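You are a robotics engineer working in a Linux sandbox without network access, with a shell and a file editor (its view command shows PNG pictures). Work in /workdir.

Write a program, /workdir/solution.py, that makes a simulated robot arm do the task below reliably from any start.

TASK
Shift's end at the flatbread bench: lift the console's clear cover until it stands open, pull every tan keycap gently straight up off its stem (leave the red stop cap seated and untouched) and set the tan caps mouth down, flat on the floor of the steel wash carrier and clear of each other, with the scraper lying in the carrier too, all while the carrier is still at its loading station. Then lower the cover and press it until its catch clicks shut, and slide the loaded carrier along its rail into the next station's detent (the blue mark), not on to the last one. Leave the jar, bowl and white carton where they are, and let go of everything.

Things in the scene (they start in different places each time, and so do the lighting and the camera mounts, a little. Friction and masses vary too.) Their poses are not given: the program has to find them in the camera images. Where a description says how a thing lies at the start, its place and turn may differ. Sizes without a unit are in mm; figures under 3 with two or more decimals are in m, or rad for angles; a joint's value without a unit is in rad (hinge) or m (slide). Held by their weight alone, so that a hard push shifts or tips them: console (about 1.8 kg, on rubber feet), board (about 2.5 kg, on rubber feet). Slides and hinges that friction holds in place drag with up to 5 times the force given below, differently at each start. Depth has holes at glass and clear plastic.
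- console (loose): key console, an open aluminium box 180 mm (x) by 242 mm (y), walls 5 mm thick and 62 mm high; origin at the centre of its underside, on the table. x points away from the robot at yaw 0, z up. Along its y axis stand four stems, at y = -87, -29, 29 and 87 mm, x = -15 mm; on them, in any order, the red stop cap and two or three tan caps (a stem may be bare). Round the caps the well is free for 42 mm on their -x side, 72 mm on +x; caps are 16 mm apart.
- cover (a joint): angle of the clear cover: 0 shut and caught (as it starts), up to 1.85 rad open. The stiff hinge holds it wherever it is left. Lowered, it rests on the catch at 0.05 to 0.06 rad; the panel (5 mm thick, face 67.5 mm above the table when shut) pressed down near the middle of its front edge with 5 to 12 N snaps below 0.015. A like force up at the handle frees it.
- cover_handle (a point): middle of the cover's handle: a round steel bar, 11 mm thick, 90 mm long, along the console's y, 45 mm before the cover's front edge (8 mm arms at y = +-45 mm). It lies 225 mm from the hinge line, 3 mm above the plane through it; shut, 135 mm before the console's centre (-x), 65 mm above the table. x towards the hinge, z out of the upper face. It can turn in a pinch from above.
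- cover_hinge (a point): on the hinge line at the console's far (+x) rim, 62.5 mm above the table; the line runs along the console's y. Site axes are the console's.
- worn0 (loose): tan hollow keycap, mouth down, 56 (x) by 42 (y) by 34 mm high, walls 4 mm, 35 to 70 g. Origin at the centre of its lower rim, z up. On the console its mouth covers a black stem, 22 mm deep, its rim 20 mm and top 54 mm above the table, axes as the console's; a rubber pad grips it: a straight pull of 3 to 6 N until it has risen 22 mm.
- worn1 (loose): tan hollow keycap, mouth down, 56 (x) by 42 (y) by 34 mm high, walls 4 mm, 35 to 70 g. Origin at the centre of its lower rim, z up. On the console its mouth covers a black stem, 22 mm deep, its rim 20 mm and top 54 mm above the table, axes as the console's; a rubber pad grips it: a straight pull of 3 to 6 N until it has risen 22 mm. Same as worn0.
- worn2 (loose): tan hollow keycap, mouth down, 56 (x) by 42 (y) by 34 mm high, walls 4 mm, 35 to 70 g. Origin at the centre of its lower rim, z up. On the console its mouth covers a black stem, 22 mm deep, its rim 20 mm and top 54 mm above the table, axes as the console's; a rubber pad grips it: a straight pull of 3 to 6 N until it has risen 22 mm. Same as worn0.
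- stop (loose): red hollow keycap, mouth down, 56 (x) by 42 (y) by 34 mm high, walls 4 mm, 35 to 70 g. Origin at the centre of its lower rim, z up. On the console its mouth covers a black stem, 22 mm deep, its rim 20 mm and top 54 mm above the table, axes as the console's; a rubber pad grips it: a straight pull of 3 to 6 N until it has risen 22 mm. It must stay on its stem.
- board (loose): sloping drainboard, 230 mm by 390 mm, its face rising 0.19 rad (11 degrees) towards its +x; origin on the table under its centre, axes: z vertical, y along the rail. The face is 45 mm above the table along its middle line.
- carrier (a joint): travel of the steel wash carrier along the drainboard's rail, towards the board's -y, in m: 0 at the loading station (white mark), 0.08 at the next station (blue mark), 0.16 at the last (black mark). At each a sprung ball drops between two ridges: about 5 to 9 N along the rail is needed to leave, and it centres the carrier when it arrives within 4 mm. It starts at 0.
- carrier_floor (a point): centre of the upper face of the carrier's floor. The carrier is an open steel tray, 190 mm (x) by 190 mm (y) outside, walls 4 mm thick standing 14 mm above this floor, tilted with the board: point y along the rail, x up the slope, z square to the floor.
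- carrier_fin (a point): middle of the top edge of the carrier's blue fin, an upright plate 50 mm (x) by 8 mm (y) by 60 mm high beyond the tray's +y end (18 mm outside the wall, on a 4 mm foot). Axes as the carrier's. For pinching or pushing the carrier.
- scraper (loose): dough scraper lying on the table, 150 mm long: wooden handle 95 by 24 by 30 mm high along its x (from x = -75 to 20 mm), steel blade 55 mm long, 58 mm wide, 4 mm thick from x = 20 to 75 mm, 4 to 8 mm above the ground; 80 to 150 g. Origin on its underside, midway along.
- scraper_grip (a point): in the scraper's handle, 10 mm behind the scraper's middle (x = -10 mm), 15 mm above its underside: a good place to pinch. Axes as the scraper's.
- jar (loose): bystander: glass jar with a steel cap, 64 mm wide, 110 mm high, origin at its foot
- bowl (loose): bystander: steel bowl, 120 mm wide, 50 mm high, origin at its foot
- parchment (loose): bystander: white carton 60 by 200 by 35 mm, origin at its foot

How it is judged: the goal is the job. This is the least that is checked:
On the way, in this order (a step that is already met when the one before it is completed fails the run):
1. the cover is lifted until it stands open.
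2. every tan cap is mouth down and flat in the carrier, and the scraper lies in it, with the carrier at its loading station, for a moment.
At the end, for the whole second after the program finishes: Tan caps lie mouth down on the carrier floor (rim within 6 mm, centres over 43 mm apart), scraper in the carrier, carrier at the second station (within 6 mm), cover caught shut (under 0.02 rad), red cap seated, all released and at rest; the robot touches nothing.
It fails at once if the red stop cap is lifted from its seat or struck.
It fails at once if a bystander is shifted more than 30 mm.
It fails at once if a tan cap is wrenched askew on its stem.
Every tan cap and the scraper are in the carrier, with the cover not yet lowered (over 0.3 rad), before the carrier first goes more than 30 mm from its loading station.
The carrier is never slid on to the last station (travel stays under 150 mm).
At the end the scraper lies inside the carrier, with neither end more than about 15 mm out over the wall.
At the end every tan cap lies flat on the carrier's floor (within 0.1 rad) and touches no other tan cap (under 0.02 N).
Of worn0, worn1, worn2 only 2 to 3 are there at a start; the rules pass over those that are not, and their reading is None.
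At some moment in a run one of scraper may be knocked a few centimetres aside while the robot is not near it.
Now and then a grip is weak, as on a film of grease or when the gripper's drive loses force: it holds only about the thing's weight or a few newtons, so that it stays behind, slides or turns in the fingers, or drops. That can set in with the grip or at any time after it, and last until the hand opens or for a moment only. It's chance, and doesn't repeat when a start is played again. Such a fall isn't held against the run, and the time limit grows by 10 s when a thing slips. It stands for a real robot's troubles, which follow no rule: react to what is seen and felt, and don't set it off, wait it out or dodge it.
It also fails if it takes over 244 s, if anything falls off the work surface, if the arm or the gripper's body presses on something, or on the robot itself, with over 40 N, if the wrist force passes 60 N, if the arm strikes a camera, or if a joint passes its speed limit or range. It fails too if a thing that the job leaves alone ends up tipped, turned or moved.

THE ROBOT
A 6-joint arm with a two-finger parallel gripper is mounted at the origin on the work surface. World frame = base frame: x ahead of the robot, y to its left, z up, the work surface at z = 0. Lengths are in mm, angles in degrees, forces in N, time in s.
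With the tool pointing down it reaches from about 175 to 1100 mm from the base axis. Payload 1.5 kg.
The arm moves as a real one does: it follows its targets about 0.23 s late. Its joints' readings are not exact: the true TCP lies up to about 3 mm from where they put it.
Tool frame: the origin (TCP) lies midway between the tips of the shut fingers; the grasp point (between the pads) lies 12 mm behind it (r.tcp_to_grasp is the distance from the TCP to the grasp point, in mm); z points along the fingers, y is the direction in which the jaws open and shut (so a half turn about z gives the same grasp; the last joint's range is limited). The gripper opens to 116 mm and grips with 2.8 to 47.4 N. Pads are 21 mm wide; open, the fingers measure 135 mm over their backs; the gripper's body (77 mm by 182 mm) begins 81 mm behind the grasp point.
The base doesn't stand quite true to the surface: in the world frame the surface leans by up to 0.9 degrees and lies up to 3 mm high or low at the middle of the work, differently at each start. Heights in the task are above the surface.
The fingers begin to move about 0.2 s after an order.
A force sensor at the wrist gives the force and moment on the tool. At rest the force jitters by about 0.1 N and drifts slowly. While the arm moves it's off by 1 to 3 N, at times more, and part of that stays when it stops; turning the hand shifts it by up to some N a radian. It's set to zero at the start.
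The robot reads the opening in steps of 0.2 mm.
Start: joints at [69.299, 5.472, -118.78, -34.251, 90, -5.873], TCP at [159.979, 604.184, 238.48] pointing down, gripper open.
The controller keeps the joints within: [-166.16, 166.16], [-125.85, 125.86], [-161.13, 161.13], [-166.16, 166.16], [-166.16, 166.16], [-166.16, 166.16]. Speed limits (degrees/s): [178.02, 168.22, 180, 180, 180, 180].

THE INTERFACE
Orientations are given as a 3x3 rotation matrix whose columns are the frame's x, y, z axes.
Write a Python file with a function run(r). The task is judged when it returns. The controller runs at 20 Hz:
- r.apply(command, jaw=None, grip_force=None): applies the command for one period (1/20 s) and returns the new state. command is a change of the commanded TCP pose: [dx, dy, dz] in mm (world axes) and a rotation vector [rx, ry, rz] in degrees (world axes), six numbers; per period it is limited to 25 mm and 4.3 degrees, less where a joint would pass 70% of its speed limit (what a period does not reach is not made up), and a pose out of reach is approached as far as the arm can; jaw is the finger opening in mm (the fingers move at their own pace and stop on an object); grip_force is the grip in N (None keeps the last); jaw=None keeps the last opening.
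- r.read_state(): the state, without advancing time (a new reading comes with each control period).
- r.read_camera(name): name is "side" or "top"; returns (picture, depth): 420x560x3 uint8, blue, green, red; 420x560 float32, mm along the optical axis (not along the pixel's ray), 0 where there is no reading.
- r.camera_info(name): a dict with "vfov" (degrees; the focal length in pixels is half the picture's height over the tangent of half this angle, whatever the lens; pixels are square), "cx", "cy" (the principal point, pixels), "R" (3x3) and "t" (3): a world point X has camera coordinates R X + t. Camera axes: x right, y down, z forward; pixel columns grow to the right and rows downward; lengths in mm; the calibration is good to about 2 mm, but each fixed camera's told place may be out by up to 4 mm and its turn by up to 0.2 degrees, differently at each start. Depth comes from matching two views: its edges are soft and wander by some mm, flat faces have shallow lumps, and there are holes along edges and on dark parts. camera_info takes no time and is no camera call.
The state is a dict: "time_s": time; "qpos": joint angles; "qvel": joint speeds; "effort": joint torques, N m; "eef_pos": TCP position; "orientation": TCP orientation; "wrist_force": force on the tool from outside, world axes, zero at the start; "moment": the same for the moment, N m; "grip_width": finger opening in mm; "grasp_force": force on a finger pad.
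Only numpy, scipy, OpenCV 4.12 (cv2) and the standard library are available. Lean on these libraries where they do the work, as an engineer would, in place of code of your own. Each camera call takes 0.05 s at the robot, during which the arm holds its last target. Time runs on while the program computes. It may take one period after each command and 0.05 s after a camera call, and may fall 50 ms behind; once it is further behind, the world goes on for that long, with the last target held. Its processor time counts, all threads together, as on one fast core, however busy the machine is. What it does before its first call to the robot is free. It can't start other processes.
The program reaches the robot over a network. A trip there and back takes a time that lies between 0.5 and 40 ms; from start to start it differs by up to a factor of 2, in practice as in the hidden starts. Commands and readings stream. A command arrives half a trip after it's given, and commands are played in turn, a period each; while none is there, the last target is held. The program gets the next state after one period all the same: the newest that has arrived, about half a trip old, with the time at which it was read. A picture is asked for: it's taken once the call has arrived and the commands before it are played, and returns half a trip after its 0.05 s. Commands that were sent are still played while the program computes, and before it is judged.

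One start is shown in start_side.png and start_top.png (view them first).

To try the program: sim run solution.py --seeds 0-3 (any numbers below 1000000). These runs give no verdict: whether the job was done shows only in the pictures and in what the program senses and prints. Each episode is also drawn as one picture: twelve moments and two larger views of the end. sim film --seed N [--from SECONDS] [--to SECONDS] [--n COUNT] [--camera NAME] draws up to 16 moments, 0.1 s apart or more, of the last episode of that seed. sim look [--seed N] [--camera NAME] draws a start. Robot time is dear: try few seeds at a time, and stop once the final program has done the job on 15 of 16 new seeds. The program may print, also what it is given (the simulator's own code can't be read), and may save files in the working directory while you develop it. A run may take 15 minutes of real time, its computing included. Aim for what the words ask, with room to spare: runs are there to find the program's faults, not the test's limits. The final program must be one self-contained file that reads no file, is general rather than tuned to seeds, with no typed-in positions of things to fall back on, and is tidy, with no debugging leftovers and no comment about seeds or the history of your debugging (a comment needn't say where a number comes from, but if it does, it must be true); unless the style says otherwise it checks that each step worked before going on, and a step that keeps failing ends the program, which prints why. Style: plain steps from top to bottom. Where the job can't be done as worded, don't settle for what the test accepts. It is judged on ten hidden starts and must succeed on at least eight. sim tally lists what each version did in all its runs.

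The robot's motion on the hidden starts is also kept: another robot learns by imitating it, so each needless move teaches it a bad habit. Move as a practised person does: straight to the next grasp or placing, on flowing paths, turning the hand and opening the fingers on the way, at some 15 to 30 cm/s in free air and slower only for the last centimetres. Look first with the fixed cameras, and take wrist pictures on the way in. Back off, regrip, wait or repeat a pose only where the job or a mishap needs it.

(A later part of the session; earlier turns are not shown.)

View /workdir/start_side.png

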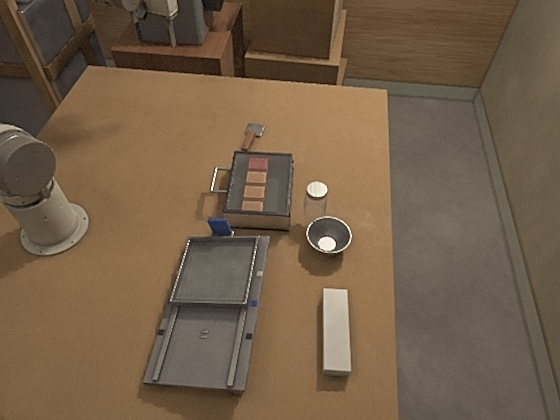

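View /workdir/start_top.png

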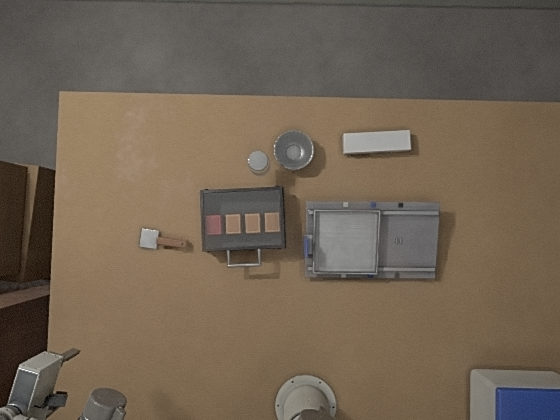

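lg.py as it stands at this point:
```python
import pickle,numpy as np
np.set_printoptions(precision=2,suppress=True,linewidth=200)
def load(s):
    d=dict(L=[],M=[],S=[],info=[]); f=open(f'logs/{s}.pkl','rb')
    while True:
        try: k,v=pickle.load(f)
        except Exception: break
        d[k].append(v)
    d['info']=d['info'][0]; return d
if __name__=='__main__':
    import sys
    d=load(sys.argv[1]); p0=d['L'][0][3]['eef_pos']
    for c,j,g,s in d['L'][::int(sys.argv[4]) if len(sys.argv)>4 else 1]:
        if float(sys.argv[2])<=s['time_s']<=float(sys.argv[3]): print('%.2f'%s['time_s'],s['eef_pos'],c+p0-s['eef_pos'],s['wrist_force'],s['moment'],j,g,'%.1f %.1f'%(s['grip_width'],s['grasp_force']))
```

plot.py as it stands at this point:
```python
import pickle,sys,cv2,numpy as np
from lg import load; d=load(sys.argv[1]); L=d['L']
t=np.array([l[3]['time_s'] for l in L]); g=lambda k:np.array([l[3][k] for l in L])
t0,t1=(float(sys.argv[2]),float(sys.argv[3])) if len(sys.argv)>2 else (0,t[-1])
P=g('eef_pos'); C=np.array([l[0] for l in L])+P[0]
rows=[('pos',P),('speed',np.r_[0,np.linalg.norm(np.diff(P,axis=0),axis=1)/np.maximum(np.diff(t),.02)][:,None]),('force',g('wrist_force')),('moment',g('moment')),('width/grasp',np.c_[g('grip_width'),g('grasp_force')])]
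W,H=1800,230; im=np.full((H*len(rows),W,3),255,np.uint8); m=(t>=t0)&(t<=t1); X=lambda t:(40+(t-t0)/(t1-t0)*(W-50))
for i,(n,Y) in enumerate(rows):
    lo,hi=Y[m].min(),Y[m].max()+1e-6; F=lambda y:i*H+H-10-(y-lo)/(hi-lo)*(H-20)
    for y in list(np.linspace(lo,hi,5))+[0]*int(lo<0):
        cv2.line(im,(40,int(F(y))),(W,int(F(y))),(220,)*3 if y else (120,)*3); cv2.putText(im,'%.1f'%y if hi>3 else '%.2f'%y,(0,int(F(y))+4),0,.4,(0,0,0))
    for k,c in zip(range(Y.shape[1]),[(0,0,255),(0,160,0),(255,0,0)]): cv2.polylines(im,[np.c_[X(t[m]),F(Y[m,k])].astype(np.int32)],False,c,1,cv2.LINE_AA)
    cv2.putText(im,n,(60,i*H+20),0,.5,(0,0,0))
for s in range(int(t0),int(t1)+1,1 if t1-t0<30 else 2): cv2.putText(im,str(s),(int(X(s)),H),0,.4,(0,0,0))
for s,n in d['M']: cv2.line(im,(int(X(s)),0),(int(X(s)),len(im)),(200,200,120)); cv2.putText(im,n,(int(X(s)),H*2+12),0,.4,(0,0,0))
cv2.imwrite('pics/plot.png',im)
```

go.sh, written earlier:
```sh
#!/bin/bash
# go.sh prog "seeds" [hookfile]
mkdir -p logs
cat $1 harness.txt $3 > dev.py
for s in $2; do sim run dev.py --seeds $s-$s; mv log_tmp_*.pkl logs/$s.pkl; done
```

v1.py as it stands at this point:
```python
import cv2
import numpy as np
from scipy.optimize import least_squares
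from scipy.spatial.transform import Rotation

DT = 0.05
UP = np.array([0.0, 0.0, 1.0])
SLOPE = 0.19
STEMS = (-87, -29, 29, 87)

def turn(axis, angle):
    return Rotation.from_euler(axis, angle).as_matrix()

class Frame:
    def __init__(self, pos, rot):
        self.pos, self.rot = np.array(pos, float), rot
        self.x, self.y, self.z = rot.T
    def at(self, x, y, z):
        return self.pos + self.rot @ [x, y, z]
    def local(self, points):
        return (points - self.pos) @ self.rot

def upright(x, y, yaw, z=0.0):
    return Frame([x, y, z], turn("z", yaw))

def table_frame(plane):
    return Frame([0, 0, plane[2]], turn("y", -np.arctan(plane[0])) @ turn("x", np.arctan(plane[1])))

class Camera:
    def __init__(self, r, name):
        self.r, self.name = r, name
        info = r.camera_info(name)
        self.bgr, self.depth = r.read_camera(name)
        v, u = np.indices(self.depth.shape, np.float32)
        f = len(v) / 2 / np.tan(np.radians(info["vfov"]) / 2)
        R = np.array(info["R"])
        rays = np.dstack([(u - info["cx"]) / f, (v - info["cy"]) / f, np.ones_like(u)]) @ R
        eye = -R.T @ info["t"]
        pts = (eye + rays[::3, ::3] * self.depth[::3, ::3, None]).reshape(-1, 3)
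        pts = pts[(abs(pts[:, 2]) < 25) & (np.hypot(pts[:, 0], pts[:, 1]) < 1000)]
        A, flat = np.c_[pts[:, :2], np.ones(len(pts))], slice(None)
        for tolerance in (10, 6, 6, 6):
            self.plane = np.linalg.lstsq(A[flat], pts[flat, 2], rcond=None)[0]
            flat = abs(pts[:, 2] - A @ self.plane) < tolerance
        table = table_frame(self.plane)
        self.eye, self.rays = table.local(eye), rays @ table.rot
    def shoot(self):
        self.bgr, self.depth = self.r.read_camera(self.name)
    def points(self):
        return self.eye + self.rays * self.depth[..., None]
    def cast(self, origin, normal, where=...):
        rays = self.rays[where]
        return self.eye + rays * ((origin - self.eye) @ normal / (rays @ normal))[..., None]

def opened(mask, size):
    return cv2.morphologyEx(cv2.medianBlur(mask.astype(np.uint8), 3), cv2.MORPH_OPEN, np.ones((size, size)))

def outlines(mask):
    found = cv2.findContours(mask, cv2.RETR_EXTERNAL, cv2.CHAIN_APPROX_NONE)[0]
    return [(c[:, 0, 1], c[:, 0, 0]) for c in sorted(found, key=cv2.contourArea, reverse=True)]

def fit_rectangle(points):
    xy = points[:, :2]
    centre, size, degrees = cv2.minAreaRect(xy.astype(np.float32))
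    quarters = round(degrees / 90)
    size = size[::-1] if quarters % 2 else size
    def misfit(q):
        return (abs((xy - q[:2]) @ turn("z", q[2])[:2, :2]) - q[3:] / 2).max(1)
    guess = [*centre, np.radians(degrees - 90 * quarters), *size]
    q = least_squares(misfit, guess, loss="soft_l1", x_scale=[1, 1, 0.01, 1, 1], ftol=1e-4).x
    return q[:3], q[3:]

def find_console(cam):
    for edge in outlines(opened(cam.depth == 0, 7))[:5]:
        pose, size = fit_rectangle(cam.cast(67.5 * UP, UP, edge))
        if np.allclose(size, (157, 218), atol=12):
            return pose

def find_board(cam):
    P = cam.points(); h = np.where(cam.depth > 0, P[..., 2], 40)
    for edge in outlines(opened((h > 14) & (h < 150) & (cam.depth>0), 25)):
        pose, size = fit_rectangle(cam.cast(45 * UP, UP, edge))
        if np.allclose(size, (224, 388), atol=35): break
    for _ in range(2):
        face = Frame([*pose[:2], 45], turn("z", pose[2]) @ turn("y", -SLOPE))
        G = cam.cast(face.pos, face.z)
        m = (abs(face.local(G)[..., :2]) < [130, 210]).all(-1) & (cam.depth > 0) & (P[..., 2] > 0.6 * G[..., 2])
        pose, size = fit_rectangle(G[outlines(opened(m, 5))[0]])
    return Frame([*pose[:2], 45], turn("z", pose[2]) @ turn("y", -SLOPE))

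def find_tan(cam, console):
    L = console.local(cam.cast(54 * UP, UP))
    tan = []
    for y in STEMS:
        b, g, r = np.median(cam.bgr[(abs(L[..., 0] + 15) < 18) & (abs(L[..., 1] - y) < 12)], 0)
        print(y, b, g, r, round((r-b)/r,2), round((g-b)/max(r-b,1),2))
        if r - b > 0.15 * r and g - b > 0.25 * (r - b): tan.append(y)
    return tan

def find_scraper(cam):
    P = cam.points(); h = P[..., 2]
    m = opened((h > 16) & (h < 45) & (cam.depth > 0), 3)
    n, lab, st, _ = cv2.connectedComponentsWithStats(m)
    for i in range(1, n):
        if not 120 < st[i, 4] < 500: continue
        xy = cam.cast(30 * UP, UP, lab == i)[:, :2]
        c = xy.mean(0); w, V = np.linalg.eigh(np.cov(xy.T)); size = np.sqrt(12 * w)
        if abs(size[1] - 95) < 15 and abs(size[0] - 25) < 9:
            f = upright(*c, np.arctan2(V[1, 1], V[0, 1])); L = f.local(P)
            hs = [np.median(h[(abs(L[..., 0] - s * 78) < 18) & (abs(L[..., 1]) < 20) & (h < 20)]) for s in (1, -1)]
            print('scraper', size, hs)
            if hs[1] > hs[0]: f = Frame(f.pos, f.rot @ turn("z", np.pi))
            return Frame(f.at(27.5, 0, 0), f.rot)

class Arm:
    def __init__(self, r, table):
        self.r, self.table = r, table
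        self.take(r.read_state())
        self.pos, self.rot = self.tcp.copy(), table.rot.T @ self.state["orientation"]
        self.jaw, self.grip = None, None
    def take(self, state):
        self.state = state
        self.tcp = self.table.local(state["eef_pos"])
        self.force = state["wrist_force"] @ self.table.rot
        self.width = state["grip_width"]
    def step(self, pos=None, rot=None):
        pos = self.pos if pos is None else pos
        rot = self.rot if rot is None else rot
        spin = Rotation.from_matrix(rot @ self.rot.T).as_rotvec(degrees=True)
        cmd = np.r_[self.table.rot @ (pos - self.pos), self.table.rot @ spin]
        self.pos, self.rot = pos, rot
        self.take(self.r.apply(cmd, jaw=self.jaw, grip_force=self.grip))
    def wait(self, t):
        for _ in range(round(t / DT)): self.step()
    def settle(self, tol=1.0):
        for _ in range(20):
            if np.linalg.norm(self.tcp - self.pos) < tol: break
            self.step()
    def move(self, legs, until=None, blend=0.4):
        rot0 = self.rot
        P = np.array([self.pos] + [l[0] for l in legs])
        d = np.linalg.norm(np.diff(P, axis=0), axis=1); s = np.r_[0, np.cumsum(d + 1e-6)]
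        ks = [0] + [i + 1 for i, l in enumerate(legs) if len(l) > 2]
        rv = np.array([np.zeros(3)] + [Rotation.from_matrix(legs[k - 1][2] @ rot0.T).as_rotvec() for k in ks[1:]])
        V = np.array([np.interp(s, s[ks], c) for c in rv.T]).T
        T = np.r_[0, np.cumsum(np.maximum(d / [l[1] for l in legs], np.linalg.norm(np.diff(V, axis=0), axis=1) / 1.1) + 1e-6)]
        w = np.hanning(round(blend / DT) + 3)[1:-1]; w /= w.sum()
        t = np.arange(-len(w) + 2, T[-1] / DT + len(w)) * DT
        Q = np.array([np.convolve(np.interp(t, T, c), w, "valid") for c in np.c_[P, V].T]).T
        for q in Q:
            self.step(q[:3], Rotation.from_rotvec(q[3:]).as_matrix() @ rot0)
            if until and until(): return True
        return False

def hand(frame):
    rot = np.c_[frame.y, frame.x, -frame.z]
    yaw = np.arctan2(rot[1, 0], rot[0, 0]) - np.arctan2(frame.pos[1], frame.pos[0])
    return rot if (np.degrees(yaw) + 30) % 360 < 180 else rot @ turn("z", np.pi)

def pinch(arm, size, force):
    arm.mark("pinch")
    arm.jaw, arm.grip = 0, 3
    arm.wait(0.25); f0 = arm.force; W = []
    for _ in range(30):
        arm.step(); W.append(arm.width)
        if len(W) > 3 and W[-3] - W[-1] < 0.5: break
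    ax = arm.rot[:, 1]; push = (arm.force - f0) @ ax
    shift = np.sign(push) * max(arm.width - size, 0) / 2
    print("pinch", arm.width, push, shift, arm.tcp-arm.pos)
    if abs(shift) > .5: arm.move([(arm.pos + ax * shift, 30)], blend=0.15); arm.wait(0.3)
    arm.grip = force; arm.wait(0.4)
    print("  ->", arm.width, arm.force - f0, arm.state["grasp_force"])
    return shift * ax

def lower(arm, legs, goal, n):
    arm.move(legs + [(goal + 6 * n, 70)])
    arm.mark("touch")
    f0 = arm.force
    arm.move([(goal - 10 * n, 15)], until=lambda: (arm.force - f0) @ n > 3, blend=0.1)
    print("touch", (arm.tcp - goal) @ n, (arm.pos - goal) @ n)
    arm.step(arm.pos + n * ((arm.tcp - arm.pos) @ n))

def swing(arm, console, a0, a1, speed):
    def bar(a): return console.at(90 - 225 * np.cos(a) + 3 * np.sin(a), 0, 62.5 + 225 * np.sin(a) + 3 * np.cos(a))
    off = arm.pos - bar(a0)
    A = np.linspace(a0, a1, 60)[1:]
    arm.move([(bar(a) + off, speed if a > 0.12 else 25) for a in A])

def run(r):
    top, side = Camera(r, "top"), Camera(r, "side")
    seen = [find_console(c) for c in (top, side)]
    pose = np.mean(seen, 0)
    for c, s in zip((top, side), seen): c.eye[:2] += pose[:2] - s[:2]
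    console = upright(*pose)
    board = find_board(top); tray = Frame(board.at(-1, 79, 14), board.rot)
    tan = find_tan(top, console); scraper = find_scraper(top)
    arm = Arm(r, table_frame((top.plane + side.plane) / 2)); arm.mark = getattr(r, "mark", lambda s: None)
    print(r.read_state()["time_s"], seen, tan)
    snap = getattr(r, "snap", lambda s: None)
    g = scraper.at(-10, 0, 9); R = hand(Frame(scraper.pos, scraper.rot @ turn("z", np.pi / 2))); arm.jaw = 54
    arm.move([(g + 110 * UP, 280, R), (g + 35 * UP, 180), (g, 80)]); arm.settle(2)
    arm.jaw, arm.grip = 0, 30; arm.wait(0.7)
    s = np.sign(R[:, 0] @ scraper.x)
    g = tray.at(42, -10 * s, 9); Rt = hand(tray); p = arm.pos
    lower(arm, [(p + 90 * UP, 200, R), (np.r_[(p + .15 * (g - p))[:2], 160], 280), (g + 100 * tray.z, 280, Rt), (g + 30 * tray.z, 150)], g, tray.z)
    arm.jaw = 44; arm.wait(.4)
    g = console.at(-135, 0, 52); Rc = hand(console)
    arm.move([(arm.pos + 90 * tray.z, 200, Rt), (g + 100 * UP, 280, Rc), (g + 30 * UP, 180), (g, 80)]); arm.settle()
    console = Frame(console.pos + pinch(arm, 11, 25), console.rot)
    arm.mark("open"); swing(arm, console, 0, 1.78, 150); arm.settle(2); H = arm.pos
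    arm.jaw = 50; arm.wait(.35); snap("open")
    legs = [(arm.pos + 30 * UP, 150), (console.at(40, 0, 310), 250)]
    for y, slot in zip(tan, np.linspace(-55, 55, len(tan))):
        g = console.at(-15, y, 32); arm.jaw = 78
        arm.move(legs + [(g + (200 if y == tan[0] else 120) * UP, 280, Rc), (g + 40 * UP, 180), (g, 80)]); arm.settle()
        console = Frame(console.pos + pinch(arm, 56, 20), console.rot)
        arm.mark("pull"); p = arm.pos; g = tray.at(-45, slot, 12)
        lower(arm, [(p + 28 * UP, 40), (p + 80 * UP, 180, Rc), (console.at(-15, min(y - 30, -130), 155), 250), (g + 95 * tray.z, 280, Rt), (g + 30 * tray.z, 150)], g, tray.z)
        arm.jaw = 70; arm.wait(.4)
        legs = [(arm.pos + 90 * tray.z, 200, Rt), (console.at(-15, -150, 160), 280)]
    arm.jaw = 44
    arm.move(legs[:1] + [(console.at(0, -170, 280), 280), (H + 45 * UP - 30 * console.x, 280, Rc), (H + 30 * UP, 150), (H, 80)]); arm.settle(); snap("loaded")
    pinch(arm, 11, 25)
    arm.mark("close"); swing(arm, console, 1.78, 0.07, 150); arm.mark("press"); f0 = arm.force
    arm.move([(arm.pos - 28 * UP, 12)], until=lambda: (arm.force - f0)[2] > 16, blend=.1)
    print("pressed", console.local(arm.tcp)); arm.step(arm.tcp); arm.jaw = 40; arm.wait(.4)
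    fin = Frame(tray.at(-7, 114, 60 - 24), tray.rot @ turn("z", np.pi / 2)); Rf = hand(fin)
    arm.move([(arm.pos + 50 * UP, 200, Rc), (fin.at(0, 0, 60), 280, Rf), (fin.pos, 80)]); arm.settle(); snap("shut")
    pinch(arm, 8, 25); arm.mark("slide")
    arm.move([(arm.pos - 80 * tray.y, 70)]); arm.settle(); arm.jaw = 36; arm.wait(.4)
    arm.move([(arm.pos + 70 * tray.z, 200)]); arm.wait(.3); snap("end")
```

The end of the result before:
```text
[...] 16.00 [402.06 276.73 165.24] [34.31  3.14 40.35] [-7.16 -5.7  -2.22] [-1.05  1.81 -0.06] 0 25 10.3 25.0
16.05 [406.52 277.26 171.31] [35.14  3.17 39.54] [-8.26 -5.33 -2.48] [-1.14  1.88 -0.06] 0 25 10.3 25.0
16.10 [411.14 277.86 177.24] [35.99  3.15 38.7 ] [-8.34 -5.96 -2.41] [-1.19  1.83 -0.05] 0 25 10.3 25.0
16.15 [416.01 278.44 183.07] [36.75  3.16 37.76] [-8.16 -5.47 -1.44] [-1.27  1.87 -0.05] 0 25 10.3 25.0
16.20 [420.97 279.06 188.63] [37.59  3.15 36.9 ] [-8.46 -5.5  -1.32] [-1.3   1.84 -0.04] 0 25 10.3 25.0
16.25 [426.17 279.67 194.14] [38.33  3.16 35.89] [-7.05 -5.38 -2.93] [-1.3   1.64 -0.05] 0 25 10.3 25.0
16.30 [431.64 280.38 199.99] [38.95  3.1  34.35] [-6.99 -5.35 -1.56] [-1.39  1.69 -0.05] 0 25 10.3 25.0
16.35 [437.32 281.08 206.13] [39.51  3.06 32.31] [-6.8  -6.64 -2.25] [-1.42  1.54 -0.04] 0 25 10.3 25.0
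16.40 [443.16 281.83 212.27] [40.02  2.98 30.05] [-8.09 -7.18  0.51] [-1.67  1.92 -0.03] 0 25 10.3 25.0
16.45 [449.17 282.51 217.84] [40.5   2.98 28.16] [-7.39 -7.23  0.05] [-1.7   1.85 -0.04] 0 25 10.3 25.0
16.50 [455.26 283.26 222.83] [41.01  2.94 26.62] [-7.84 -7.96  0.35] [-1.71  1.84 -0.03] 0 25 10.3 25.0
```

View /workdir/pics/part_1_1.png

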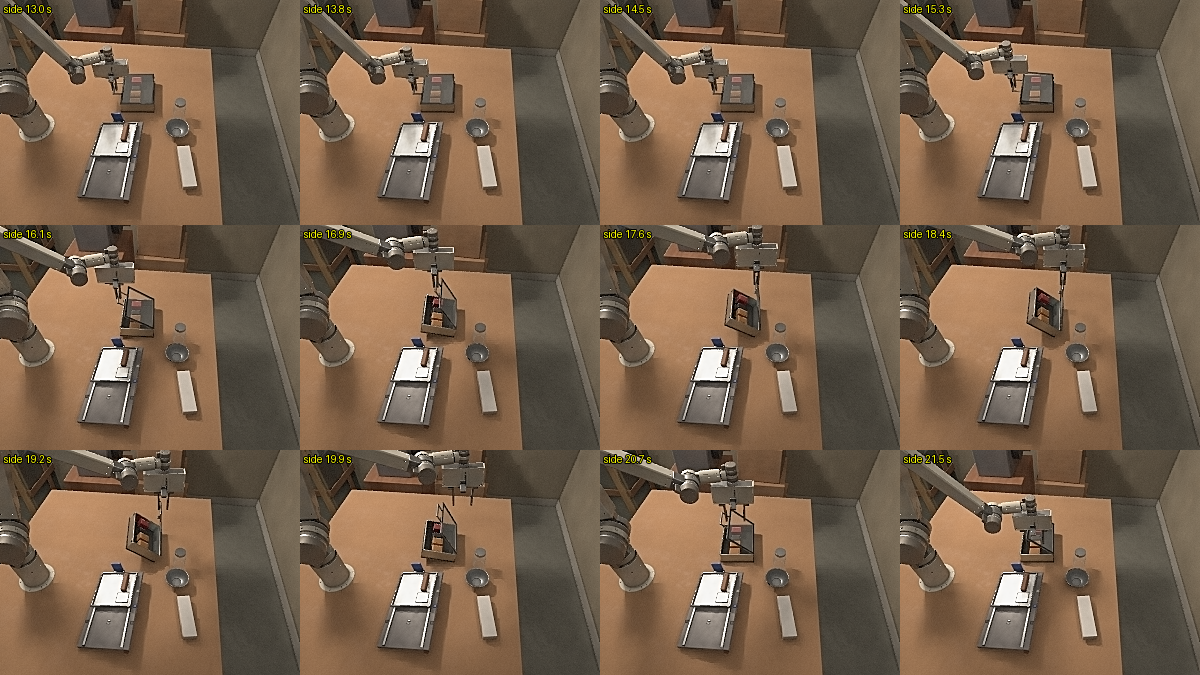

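```bash
cd /workdir; cat > hinge.py <<'E'
from lg import *
import sys
d=load(sys.argv[1]); t0,t1,yaw=map(float,sys.argv[2:5]); 
S=[l[3] for l in d['L'] if t0<=l[3]['time_s']<=t1]
ex=np.array([np.cos(yaw),np.sin(yaw),0]); ey=np.array([-np.sin(yaw),np.cos(yaw),0]); ez=np.array([0,0,1.])
b0=S[0]['eef_pos']+13*ez; hinge=b0+225*ex-3*ez; foot=hinge-62.5*ez
F=np.array([s['wrist_force'] for s in S]);M=np.array([s['moment'] for s in S])
print('lever from y force',np.polyfit(F@ey,M@ex,1))
lev=np.polyfit(F@ey,M@ex,1)[0]
for s in S[::3]:
    b=s['eef_pos']+13*ez; v=b-hinge; a=np.arctan2(v@ez,-v@ex); f=-s['wrist_force']; m=-s['moment']+np.cross(lev*ez,f)
    tan=np.sin(a)*ex+np.cos(a)*ez; rad=-np.cos(a)*ex+np.sin(a)*ez
    print('%.2f a=%.2f r=%.1f Ft=%.1f Fout=%.1f Fy=%.1f Mpinch=%.2f hinge=%.2f tip=%.2f w=%.1f'%(s['time_s'],a,np.linalg.norm(v),f@tan,f@rad,f@ey,m@ey,(m+np.cross(v/1000,f))@ey,(m+np.cross((b-foot)/1000,f))@ey,s['grip_width']))
E
python3 hinge.py 1 14.2 19.5 0.1066; sim film --seed 1 --from 14.6 --to 17.3 --n 12 --camera side
```

View /workdir/pics/part_2_1.png

```text
lever from y force [ 0.22 -0.04]
14.20 a=0.01 r=225.0 Ft=-9.2 Fout=-5.7 Fy=1.5 Mpinch=-0.10 hinge=-2.16 tip=-1.81 w=10.3
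14.35 a=0.01 r=225.0 Ft=-9.3 Fout=-5.8 Fy=1.8 Mpinch=-0.10 hinge=-2.20 tip=-1.84 w=10.3
14.50 a=0.01 r=225.0 Ft=0.2 Fout=-2.2 Fy=0.3 Mpinch=-0.06 hinge=-0.01 tip=0.13 w=10.3
14.65 a=0.03 r=225.4 Ft=9.0 Fout=6.5 Fy=-1.5 Mpinch=-0.19 hinge=1.85 tip=1.46 w=10.3
14.80 a=0.04 r=225.8 Ft=7.9 Fout=7.5 Fy=-1.3 Mpinch=-0.29 hinge=1.48 tip=1.04 w=10.3
14.95 a=0.06 r=225.8 Ft=6.6 Fout=10.2 Fy=-1.6 Mpinch=-0.32 hinge=1.18 tip=0.57 w=10.3
15.10 a=0.07 r=227.0 Ft=6.7 Fout=9.2 Fy=-0.7 Mpinch=-0.32 hinge=1.19 tip=0.65 w=10.3
15.25 a=0.10 r=228.3 Ft=7.7 Fout=9.5 Fy=-0.9 Mpinch=-0.34 hinge=1.43 tip=0.89 w=10.3
15.40 a=0.17 r=228.2 Ft=6.4 Fout=8.1 Fy=3.5 Mpinch=-0.41 hinge=1.05 tip=0.61 w=10.3
15.55 a=0.25 r=228.1 Ft=6.7 Fout=4.5 Fy=3.5 Mpinch=-0.12 hinge=1.40 tip=1.24 w=10.3
15.70 a=0.34 r=227.7 Ft=7.3 Fout=-1.8 Fy=3.2 Mpinch=-0.03 hinge=1.63 tip=1.89 w=10.3
15.85 a=0.43 r=227.1 Ft=6.1 Fout=-7.0 Fy=2.3 Mpinch=-0.07 hinge=1.31 tip=1.86 w=10.3
16.00 a=0.53 r=225.1 Ft=5.8 Fout=-5.6 Fy=4.9 Mpinch=-0.24 hinge=1.07 tip=1.55 w=10.3
16.15 a=0.63 r=223.0 Ft=6.3 Fout=-6.2 Fy=4.6 Mpinch=-0.12 hinge=1.28 tip=1.83 w=10.3
16.30 a=0.73 r=221.5 Ft=6.2 Fout=-4.5 Fy=4.6 Mpinch=-0.21 hinge=1.16 tip=1.63 w=10.3
16.45 a=0.85 r=221.7 Ft=6.0 Fout=-5.4 Fy=6.4 Mpinch=-0.27 hinge=1.07 tip=1.58 w=10.3
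16.60 a=0.95 r=220.8 Ft=6.4 Fout=-4.9 Fy=6.8 Mpinch=-0.20 hinge=1.23 tip=1.73 w=10.3
16.75 a=1.05 r=219.7 Ft=6.2 Fout=-5.0 Fy=6.1 Mpinch=-0.08 hinge=1.28 tip=1.78 w=10.3
16.90 a=1.16 r=218.9 Ft=5.4 Fout=-2.8 Fy=6.9 Mpinch=-0.39 hinge=0.79 tip=1.17 w=10.3
17.05 a=1.26 r=218.1 Ft=5.9 Fout=-3.3 Fy=5.9 Mpinch=-0.26 hinge=1.02 tip=1.43 w=10.3
17.20 a=1.37 r=217.3 Ft=5.9 Fout=-0.7 Fy=5.0 Mpinch=-0.23 hinge=1.05 tip=1.42 w=10.3
17.35 a=1.47 r=216.7 Ft=5.3 Fout=0.9 Fy=4.9 Mpinch=-0.29 hinge=0.86 tip=1.19 w=10.3
17.50 a=1.57 r=216.6 Ft=4.5 Fout=-0.5 Fy=4.3 Mpinch=-0.34 hinge=0.63 tip=0.92 w=10.3
17.65 a=1.68 r=217.0 Ft=4.7 Fout=-1.3 Fy=4.8 Mpinch=-0.24 hinge=0.78 tip=1.06 w=10.3
17.80 a=1.75 r=217.7 Ft=3.8 Fout=-2.0 Fy=4.3 Mpinch=-0.33 hinge=0.51 tip=0.72 w=10.3
17.95 a=1.78 r=218.0 Ft=4.0 Fout=-1.9 Fy=4.0 Mpinch=-0.30 hinge=0.58 tip=0.79 w=10.3
18.10 a=1.79 r=218.1 Ft=3.9 Fout=-1.7 Fy=4.2 Mpinch=-0.39 hinge=0.45 tip=0.66 w=10.3
18.25 a=1.79 r=218.1 Ft=4.1 Fout=-1.8 Fy=4.6 Mpinch=-0.38 hinge=0.50 tip=0.73 w=10.3
18.40 a=1.79 r=218.1 Ft=3.9 Fout=-1.4 Fy=4.4 Mpinch=-0.39 hinge=0.47 tip=0.69 w=10.3
18.55 a=1.79 r=218.1 Ft=4.3 Fout=-1.4 Fy=4.2 Mpinch=-0.32 hinge=0.61 tip=0.85 w=10.3
18.70 a=1.79 r=218.1 Ft=4.1 Fout=-1.5 Fy=4.2 Mpinch=-0.35 hinge=0.55 tip=0.78 w=10.3
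18.85 a=1.79 r=218.1 Ft=4.0 Fout=-1.7 Fy=4.2 Mpinch=-0.38 hinge=0.49 tip=0.72 w=10.3
19.00 a=1.79 r=218.2 Ft=3.3 Fout=-2.1 Fy=3.2 Mpinch=-0.05 hinge=0.67 tip=0.84 w=10.9
19.32 a=1.81 r=220.7 Ft=2.8 Fout=2.3 Fy=-3.6 Mpinch=-0.09 hinge=0.53 tip=0.74 w=47.0
19.47 a=1.81 r=221.0 Ft=3.1 Fout=2.9 Fy=-3.5 Mpinch=0.04 hinge=0.72 tip=0.95 w=49.8
picture: /workdir/pics/part_2_1.png
```

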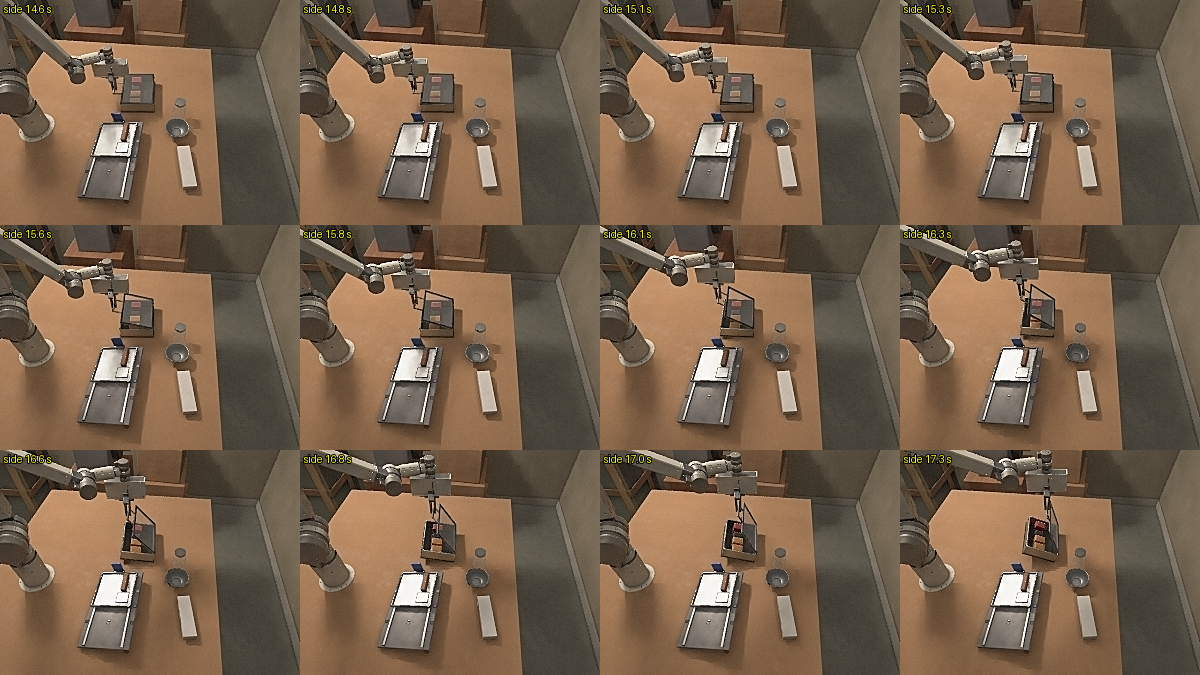

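```bash
cd /workdir; python3 - <<'E'
s=open('v1.py').read()
s=s[:s.index("def swing")]
s=s.replace("def __init__(self, r, table):\n        self.r, self.table = r, table\n        self.take(r.read_state())","def __init__(self, r, table, state):\n        self.r, self.table = r, table\n        self.take(state)")
s=s.replace("if abs(shift) > .5: arm.move([(arm.pos + ax * shift, 30)], blend=0.15); arm.wait(0.3)","shift += (arm.tcp-arm.pos)@ax\n    if abs(shift) > .5: arm.move([(arm.pos + ax * shift, 30)], blend=0.15); arm.wait(0.3)")
s+='''
def swing(arm, console, a0, a1, speed, f0):
    def bar(a): return console.at(90 - 225 * np.cos(a) + 3 * np.sin(a), 0, 62.5 + 225 * np.sin(a) + 3 * np.cos(a) + 5.5*a)
    off = arm.pos - bar(a0); off0=off.copy(); a=a0; v=0; sg=np.sign(a1-a0); k=0
    hinge=console.at(90,0,62.5)+off
    while sg*(a1-a)>1e-3:
        v=min(v+300*DT, speed, np.sqrt(2*250*225*abs(a1-a)), 25+ 400*max(a-.06,0))
        a+=sg*min(v*DT/225,abs(a1-a))
        w=console.rot.T@(arm.tcp-hinge); b=np.arctan2(w[2],-w[0])
        out=-np.cos(b)*console.x+np.sin(b)*UP; tan=np.sin(b)*console.x+np.cos(b)*UP
        f=f0-arm.force
        want=2*np.cos(b)*sg
        off+=DT*0.4*(np.clip(want-f@out,-8,8)*out-np.clip(f@console.y,-8,8)*console.y)
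        arm.grip=np.interp(b,[.1,.3,.9],[22,12,7])
        arm.step(bar(a)+off)
        m=-(arm.state['moment']@arm.table.rot+np.cross(220*UP/1000,-f))@console.y
        k+=1
        if k%4==0: print('%.2f b=%.2f dr=%.1f Ft=%.1f Fout=%.1f Fy=%.1f M=%.2f w=%.1f'%(arm.state['time_s'],b,np.hypot(w[0],w[2])-225-5.5*(b-a0)*np.sin(b),f@tan,f@out,f@console.y,m,arm.width),np.round(console.rot.T@(off-off0),1))

def run(r):
    s0=r.read_state(); print(s0['eef_pos'])
    top, side = Camera(r, "top"), Camera(r, "side")
    seen = [find_console(c) for c in (top, side)]
    pose = np.mean(seen, 0)
    for c, s in zip((top, side), seen): c.eye[:2] += pose[:2] - s[:2]
    console = upright(*pose)
    arm = Arm(r, table_frame((top.plane + side.plane) / 2), s0); arm.mark = r.mark
    g = console.at(-135, 0, 65.5-11.5-6); Rc = hand(console); arm.jaw=40
    arm.move([(g + 100 * UP, 280, Rc), (g + 30 * UP, 180), (g, 80)]); arm.settle(); f0=arm.force
    console = Frame(console.pos + pinch(arm, 10.6, 22), console.rot)
    arm.mark("open"); swing(arm, console, 0, 1.76, 120, f0); arm.settle(2); H = arm.pos
    arm.jaw = 40; arm.wait(.4); r.snap("open")
    arm.move([(H+40*UP,150)]); arm.wait(.3); r.snap('')
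    arm.move([(H,80)]); arm.settle(); f0=arm.force; pinch(arm,10.6,7)
    arm.mark("close"); swing(arm, console, 1.76, 0.08, 120, f0); arm.mark("press")
    arm.move([(arm.pos - 30 * UP, 12)], until=lambda: (arm.force - f0)[2] > 16, blend=.1)
    print("pressed", console.local(arm.tcp)); arm.step(arm.tcp); arm.jaw = 40; arm.wait(.4)
    arm.move([(arm.pos+60*UP-60*console.x,200)]); arm.wait(.3); top.shoot(); side.shoot(); print(pose, find_console(top), find_console(side))
'''
open('t2.py','w').write(s)
E
./go.sh t2.py "1 2"; python3 plot.py 1
```

View /workdir/pics/plot.png

```text
seed 1: ran (23.32 s)
  peaks (forces smoothed over 0.04 s; joint_speed as a share of its limit): {'wrist_N': 47.44, 'joint_speed': 0.26}
  printed:
    [159.79890786 603.74113747 237.68396216]
    pinch 12.06 -6.241647942925976 -0.7300000000000004 [-0.75764359  0.35121196  0.36253962]
      -> 10.452 [-4.70335435  0.79286555  5.84888378] 22.0005377419875
    5.35 b=0.01 dr=-0.0 Ft=-5.7 Fout=-4.6 Fy=-1.3 M=0.08 w=10.5 [-0.5  0.1  0. ]
    5.55 b=0.02 dr=0.1 Ft=5.7 Fout=3.1 Fy=-2.9 M=0.33 w=10.5 [-0.8  0.3  0. ]
    5.75 b=0.04 dr=0.3 Ft=7.2 Fout=4.6 Fy=-0.8 M=-0.02 w=10.5 [-0.6  0.4  0. ]
    5.95 b=0.07 dr=0.4 Ft=6.4 Fout=9.1 Fy=-2.4 M=-0.43 w=10.5 [-0.2  0.5 -0. ]
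    6.15 b=0.09 dr=1.8 Ft=6.3 Fout=9.1 Fy=-1.4 M=-0.28 w=10.5 [ 0.4  0.6 -0.1]
    6.35 b=0.11 dr=3.4 Ft=6.9 Fout=9.3 Fy=-0.3 M=-0.47 w=10.5 [ 0.9  0.7 -0.1]
    6.55 b=0.15 dr=3.2 Ft=6.6 Fout=9.3 Fy=2.8 M=-0.47 w=10.5 [ 1.5  0.6 -0.2]
    6.75 b=0.21 dr=3.0 Ft=6.2 Fout=5.2 Fy=0.8 M=-0.18 w=10.5 [ 1.9  0.6 -0.3]
    6.95 b=0.30 dr=2.7 Ft=6.4 Fout=1.9 Fy=-1.2 M=-0.34 w=10.7 [ 2.   0.7 -0.3]
    7.15 b=0.39 dr=2.3 Ft=5.7 Fout=-4.1 Fy=-1.2 M=-0.11 w=10.7 [ 1.8  0.8 -0.2]
    7.35 b=0.49 dr=1.6 Ft=6.4 Fout=-6.3 Fy=1.1 M=0.20 w=10.7 [1.2 0.8 0.1]
    7.55 b=0.60 dr=0.6 Ft=4.9 Fout=-6.7 Fy=1.7 M=0.13 w=10.7 [0.7 0.7 0.4]
    7.75 b=0.71 dr=-0.2 Ft=5.4 Fout=-6.4 Fy=2.3 M=0.19 w=10.7 [0.2 0.5 0.8]
    7.95 b=0.83 dr=0.2 Ft=5.6 Fout=-4.7 Fy=1.8 M=1.75 w=10.7 [-0.2  0.3  1.2]
    8.15 b=0.95 dr=0.6 Ft=5.6 Fout=9.0 Fy=0.0 M=0.15 w=10.7 [0.1 0.4 0.7]
    8.35 b=1.07 dr=0.1 Ft=5.2 Fout=9.0 Fy=1.2 M=0.07 w=10.7 [0.5 0.2 0.2]
    8.55 b=1.18 dr=-0.2 Ft=4.8 Fout=10.5 Fy=1.8 M=-0.07 w=10.7 [ 0.7  0.1 -0.4]
    8.75 b=1.29 dr=-0.6 Ft=5.0 Fout=11.1 Fy=1.2 M=0.00 w=10.7 [ 0.9  0.  -1. ]
    8.95 b=1.39 dr=-1.0 Ft=5.4 Fout=11.4 Fy=0.7 M=0.12 w=10.7 [ 1.1 -0.1 -1.6]
    9.15 b=1.50 dr=-1.3 Ft=5.1 Fout=10.9 Fy=-0.3 M=0.10 w=10.7 [ 1.1 -0.1 -2.3]
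    9.35 b=1.60 dr=-1.7 Ft=4.1 Fout=10.4 Fy=-1.9 M=-0.08 w=10.7 [ 1.1  0.1 -2.9]
    9.55 b=1.70 dr=-2.0 Ft=4.5 Fout=10.5 Fy=-1.7 M=0.08 w=10.7 [ 1.1  0.2 -3.5]
    pinch 10.854000000000001 -0.005092032180480214 -0.12700000000000067 [0.33179446 0.06873394 0.75545605]
      -> 10.653 [ 1.2501311  -2.31601489  0.34831398] 7.00065404176712
    14.43 b=1.77 dr=10.3 Ft=-0.8 Fout=-0.4 Fy=2.6 M=0.11 w=10.7 [ 0.  -0.2  0.1]
    14.63 b=1.76 dr=10.3 Ft=-5.2 Fout=-7.1 Fy=2.8 M=0.02 w=10.7 [ 0.1 -0.4  0.5]
    14.83 b=1.71 dr=10.9 Ft=-6.0 Fout=-8.6 Fy=3.2 M=-0.16 w=10.7 [ 0.2 -0.7  1.1]
    15.03 b=1.62 dr=11.4 Ft=-5.4 Fout=-8.9 Fy=3.3 M=-0.09 w=10.7 [ 0.3 -0.9  1.8]
    15.23 b=1.52 dr=11.8 Ft=-4.9 Fout=-8.1 Fy=3.3 M=-0.04 w=10.7 [ 0.2 -1.2  2.4]
    15.43 b=1.42 dr=12.0 Ft=-5.4 Fout=-9.8 Fy=4.1 M=-0.20 w=10.7 [ 0.2 -1.4  3. ]
    15.63 b=1.32 dr=12.1 Ft=-3.8 Fout=-10.5 Fy=4.0 M=0.02 w=10.7 [ 0.  -1.7  3.7]
    15.83 b=1.21 dr=12.0 Ft=-3.9 Fout=-12.1 Fy=3.6 M=-0.13 w=10.7 [-0.2 -2.   4.3]
    16.03 b=1.11 dr=11.7 Ft=-4.0 Fout=-14.3 Fy=3.2 M=-0.18 w=10.7 [-0.4 -2.3  4.9]
    16.23 b=1.00 dr=11.2 Ft=-3.2 Fout=-15.3 Fy=1.1 M=-0.04 w=10.7 [-0.7 -2.5  5.4]
    16.43 b=0.89 dr=10.6 Ft=-3.8 Fout=-16.3 Fy=1.5 M=-0.32 w=10.7 [-1.1 -2.6  5.9]
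    16.63 b=0.78 dr=10.1 Ft=-2.9 Fout=-18.0 Fy=1.6 M=0.08 w=10.7 [-1.6 -2.7  6.4]
    16.83 b=0.68 dr=10.0 Ft=-3.3 Fout=-4.1 Fy=0.1 M=0.92 w=10.7 [-2.  -2.8  6.7]
    17.03 b=0.58 dr=9.5 Ft=-4.3 Fout=-3.8 Fy=-1.4 M=-0.14 w=10.7 [-1.9 -2.7  6.7]
    17.23 b=0.47 dr=8.7 Ft=-3.2 Fout=-6.9 Fy=-2.0 M=-0.02 w=10.7 [-2.2 -2.6  6.9]
    17.43 b=0.36 dr=7.9 Ft=-2.2 Fout=-7.2 Fy=-1.3 M=0.34 w=10.7 [-2.6 -2.5  7. ]
    17.63 b=0.26 dr=7.2 Ft=-3.4 Fout=-4.6 Fy=-1.4 M=0.10 w=10.5 [-2.9 -2.4  7.1]
    17.83 b=0.20 dr=6.5 Ft=-3.6 Fout=-5.8 Fy=-1.8 M=0.18 w=10.5 [-3.1 -2.3  7.2]
    pressed [-138.28903896   -1.70576898   45.41388616]
    [5.06404028e+02 2.87754278e+02 1.06581700e-01] [4.56933078e+02 2.85016659e+02 1.02526273e-01] [4.50674232e+02 3.01230757e+02 9.88958620e-02]
seed 1 drawn, picture: /workdir/pics/film_24_1.png
1 run
seed 2: ran (23.44 s)
  peaks (forces smoothed over 0.04 s; joint_speed as a share of its limit): {'wrist_N': 36.68, 'joint_speed': 0.21}
  printed:
    [159.78978274 603.74632141 237.68343848]
    pinch 21.507 -5.759287886775361 -5.453500000000001 [-0.59580286  0.28398577  0.38419406]
      -> 10.452 [ 2.89209912 -4.52789108 -7.57891376] 22.00941575691104
    5.84 b=0.01 dr=0.1 Ft=8.0 Fout=3.1 Fy=4.7 M=-0.36 w=10.5 [ 0.1 -0.4 -0. ]
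    6.04 b=0.02 dr=-0.2 Ft=9.1 Fout=2.0 Fy=2.8 M=0.01 w=10.5 [ 0.1 -0.6 -0. ]
    6.24 b=0.05 dr=-0.1 Ft=6.5 Fout=3.2 Fy=4.0 M=0.19 w=10.5 [ 0.1 -0.9 -0. ]
    6.44 b=0.07 dr=0.0 Ft=7.6 Fout=7.9 Fy=3.3 M=-0.21 w=10.3 [ 0.5 -1.2 -0. ]
    6.64 b=0.09 dr=0.8 Ft=7.2 Fout=8.8 Fy=1.2 M=-0.27 w=10.3 [ 1.  -1.4 -0.1]
    6.84 b=0.12 dr=2.4 Ft=7.5 Fout=9.3 Fy=0.1 M=-0.40 w=10.3 [ 1.6 -1.4 -0.1]
    7.04 b=0.16 dr=2.8 Ft=6.8 Fout=8.1 Fy=3.7 M=-0.33 w=10.5 [ 2.1 -1.6 -0.2]
    7.24 b=0.22 dr=3.1 Ft=7.0 Fout=8.1 Fy=3.4 M=-0.25 w=10.5 [ 2.6 -1.9 -0.3]
    7.44 b=0.31 dr=2.2 Ft=7.3 Fout=7.7 Fy=2.4 M=0.11 w=10.5 [ 3.  -2.1 -0.4]
    7.64 b=0.41 dr=1.0 Ft=5.9 Fout=9.8 Fy=1.7 M=-0.25 w=10.3 [ 3.6 -2.3 -0.7]
    7.84 b=0.52 dr=0.1 Ft=7.1 Fout=9.9 Fy=0.5 M=-0.05 w=10.1 [ 4.1 -2.4 -1. ]
    8.04 b=0.62 dr=-1.0 Ft=7.1 Fout=10.0 Fy=0.0 M=-0.03 w=10.1 [ 4.7 -2.5 -1.3]
    8.24 b=0.73 dr=-2.5 Ft=6.0 Fout=2.3 Fy=1.2 M=-0.34 w=10.5 [ 5.  -2.5 -1.6]
    8.44 b=0.88 dr=-2.7 Ft=6.1 Fout=13.8 Fy=-0.7 M=-0.35 w=10.7 [ 5.3 -2.5 -1.9]
    8.64 b=0.99 dr=-3.1 Ft=6.3 Fout=11.9 Fy=-2.4 M=-0.25 w=10.7 [ 5.6 -2.4 -2.4]
    8.84 b=1.09 dr=-4.4 Ft=5.4 Fout=10.8 Fy=-2.3 M=-0.01 w=10.7 [ 6.  -2.2 -2.9]
    9.04 b=1.20 dr=-5.2 Ft=6.6 Fout=11.2 Fy=-1.6 M=0.30 w=10.7 [ 6.2 -2.1 -3.5]
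    9.24 b=1.31 dr=-5.4 Ft=5.3 Fout=13.7 Fy=-0.8 M=-0.05 w=10.7 [ 6.4 -2.  -4.1]
    9.44 b=1.41 dr=-5.4 Ft=5.3 Fout=12.9 Fy=0.9 M=0.06 w=10.7 [ 6.5 -2.  -4.8]
    9.64 b=1.52 dr=-5.3 Ft=5.3 Fout=14.3 Fy=1.3 M=0.09 w=10.7 [ 6.6 -2.1 -5.4]
    9.84 b=1.62 dr=-5.3 Ft=4.8 Fout=14.6 Fy=0.8 M=0.22 w=10.7 [ 6.6 -2.2 -6. ]
    10.04 b=1.72 dr=-3.7 Ft=4.0 Fout=10.7 Fy=-0.1 M=0.21 w=10.7 [ 6.5 -2.2 -6.7]
    pinch 10.854000000000001 2.031017191698051 0.12700000000000067 [ 0.6353929  -0.17229435  0.90181692]
      -> 10.653 [ 2.02464363 -4.46373778  6.16025145] 7.004475966095924
    16.17 b=1.76 dr=10.1 Ft=-1.5 Fout=-6.8 Fy=4.3 M=-0.02 w=10.7 [ 0.1 -0.3  0.6]
    16.37 b=1.76 dr=10.2 Ft=-4.6 Fout=-7.2 Fy=4.4 M=-0.07 w=10.7 [ 0.2 -0.7  1.1]
    16.57 b=1.71 dr=9.9 Ft=-5.0 Fout=-6.6 Fy=4.6 M=-0.12 w=10.7 [ 0.3 -1.1  1.7]
    16.77 b=1.62 dr=9.6 Ft=-4.3 Fout=-4.2 Fy=4.1 M=0.04 w=10.7 [ 0.4 -1.4  2.1]
    16.97 b=1.51 dr=9.1 Ft=-5.2 Fout=-3.2 Fy=3.6 M=-0.14 w=10.7 [ 0.3 -1.7  2.4]
    17.17 b=1.41 dr=8.5 Ft=-4.6 Fout=2.5 Fy=0.2 M=0.01 w=10.7 [ 0.4 -1.8  2.3]
    17.37 b=1.30 dr=8.1 Ft=-5.0 Fout=3.2 Fy=0.2 M=-0.08 w=10.7 [ 0.4 -1.8  2. ]
    17.57 b=1.19 dr=7.8 Ft=-4.7 Fout=4.1 Fy=1.2 M=-0.05 w=10.7 [ 0.6 -1.9  1.7]
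    17.77 b=1.09 dr=7.2 Ft=-4.4 Fout=5.0 Fy=2.2 M=-0.03 w=10.7 [ 0.7 -2.1  1.3]
    17.97 b=0.98 dr=6.3 Ft=-4.6 Fout=5.1 Fy=2.9 M=-0.02 w=10.7 [ 1.  -2.2  0.9]
    18.17 b=0.88 dr=5.2 Ft=-4.9 Fout=6.3 Fy=1.9 M=-0.16 w=10.7 [ 1.3 -2.4  0.4]
    18.37 b=0.77 dr=4.1 Ft=-5.4 Fout=7.3 Fy=2.2 M=-0.25 w=10.7 [ 1.8 -2.6 -0. ]
    18.57 b=0.68 dr=4.2 Ft=-4.1 Fout=8.2 Fy=2.2 M=-0.09 w=10.7 [ 2.2 -2.8 -0.4]
    18.77 b=0.58 dr=2.0 Ft=-4.8 Fout=8.8 Fy=3.0 M=-0.07 w=10.7 [ 2.8 -3.1 -0.8]
    18.97 b=0.47 dr=-0.7 Ft=-4.7 Fout=9.8 Fy=3.4 M=0.05 w=10.7 [ 3.3 -3.4 -1.1]
    19.17 b=0.36 dr=-3.6 Ft=-5.6 Fout=12.0 Fy=4.0 M=-0.06 w=10.7 [ 3.9 -3.6 -1.4]
    19.37 b=0.27 dr=-6.3 Ft=-5.3 Fout=14.1 Fy=3.3 M=0.04 w=10.7 [ 4.5 -3.9 -1.6]
    19.57 b=0.20 dr=-8.8 Ft=-5.2 Fout=15.0 Fy=1.5 M=-0.41 w=10.5 [ 5.1 -4.1 -1.7]
    pressed [-114.68756037   -3.99968226   58.82227816]
    [ 6.07247278e+02  1.90973501e+02 -9.27910487e-02] [ 6.27507431e+02  1.89223170e+02 -8.32977875e-02] [ 6.27410781e+02  1.88536243e+02 -8.28460108e-02]
seed 2 drawn, picture: /workdir/pics/film_25_2.png
1 run
```

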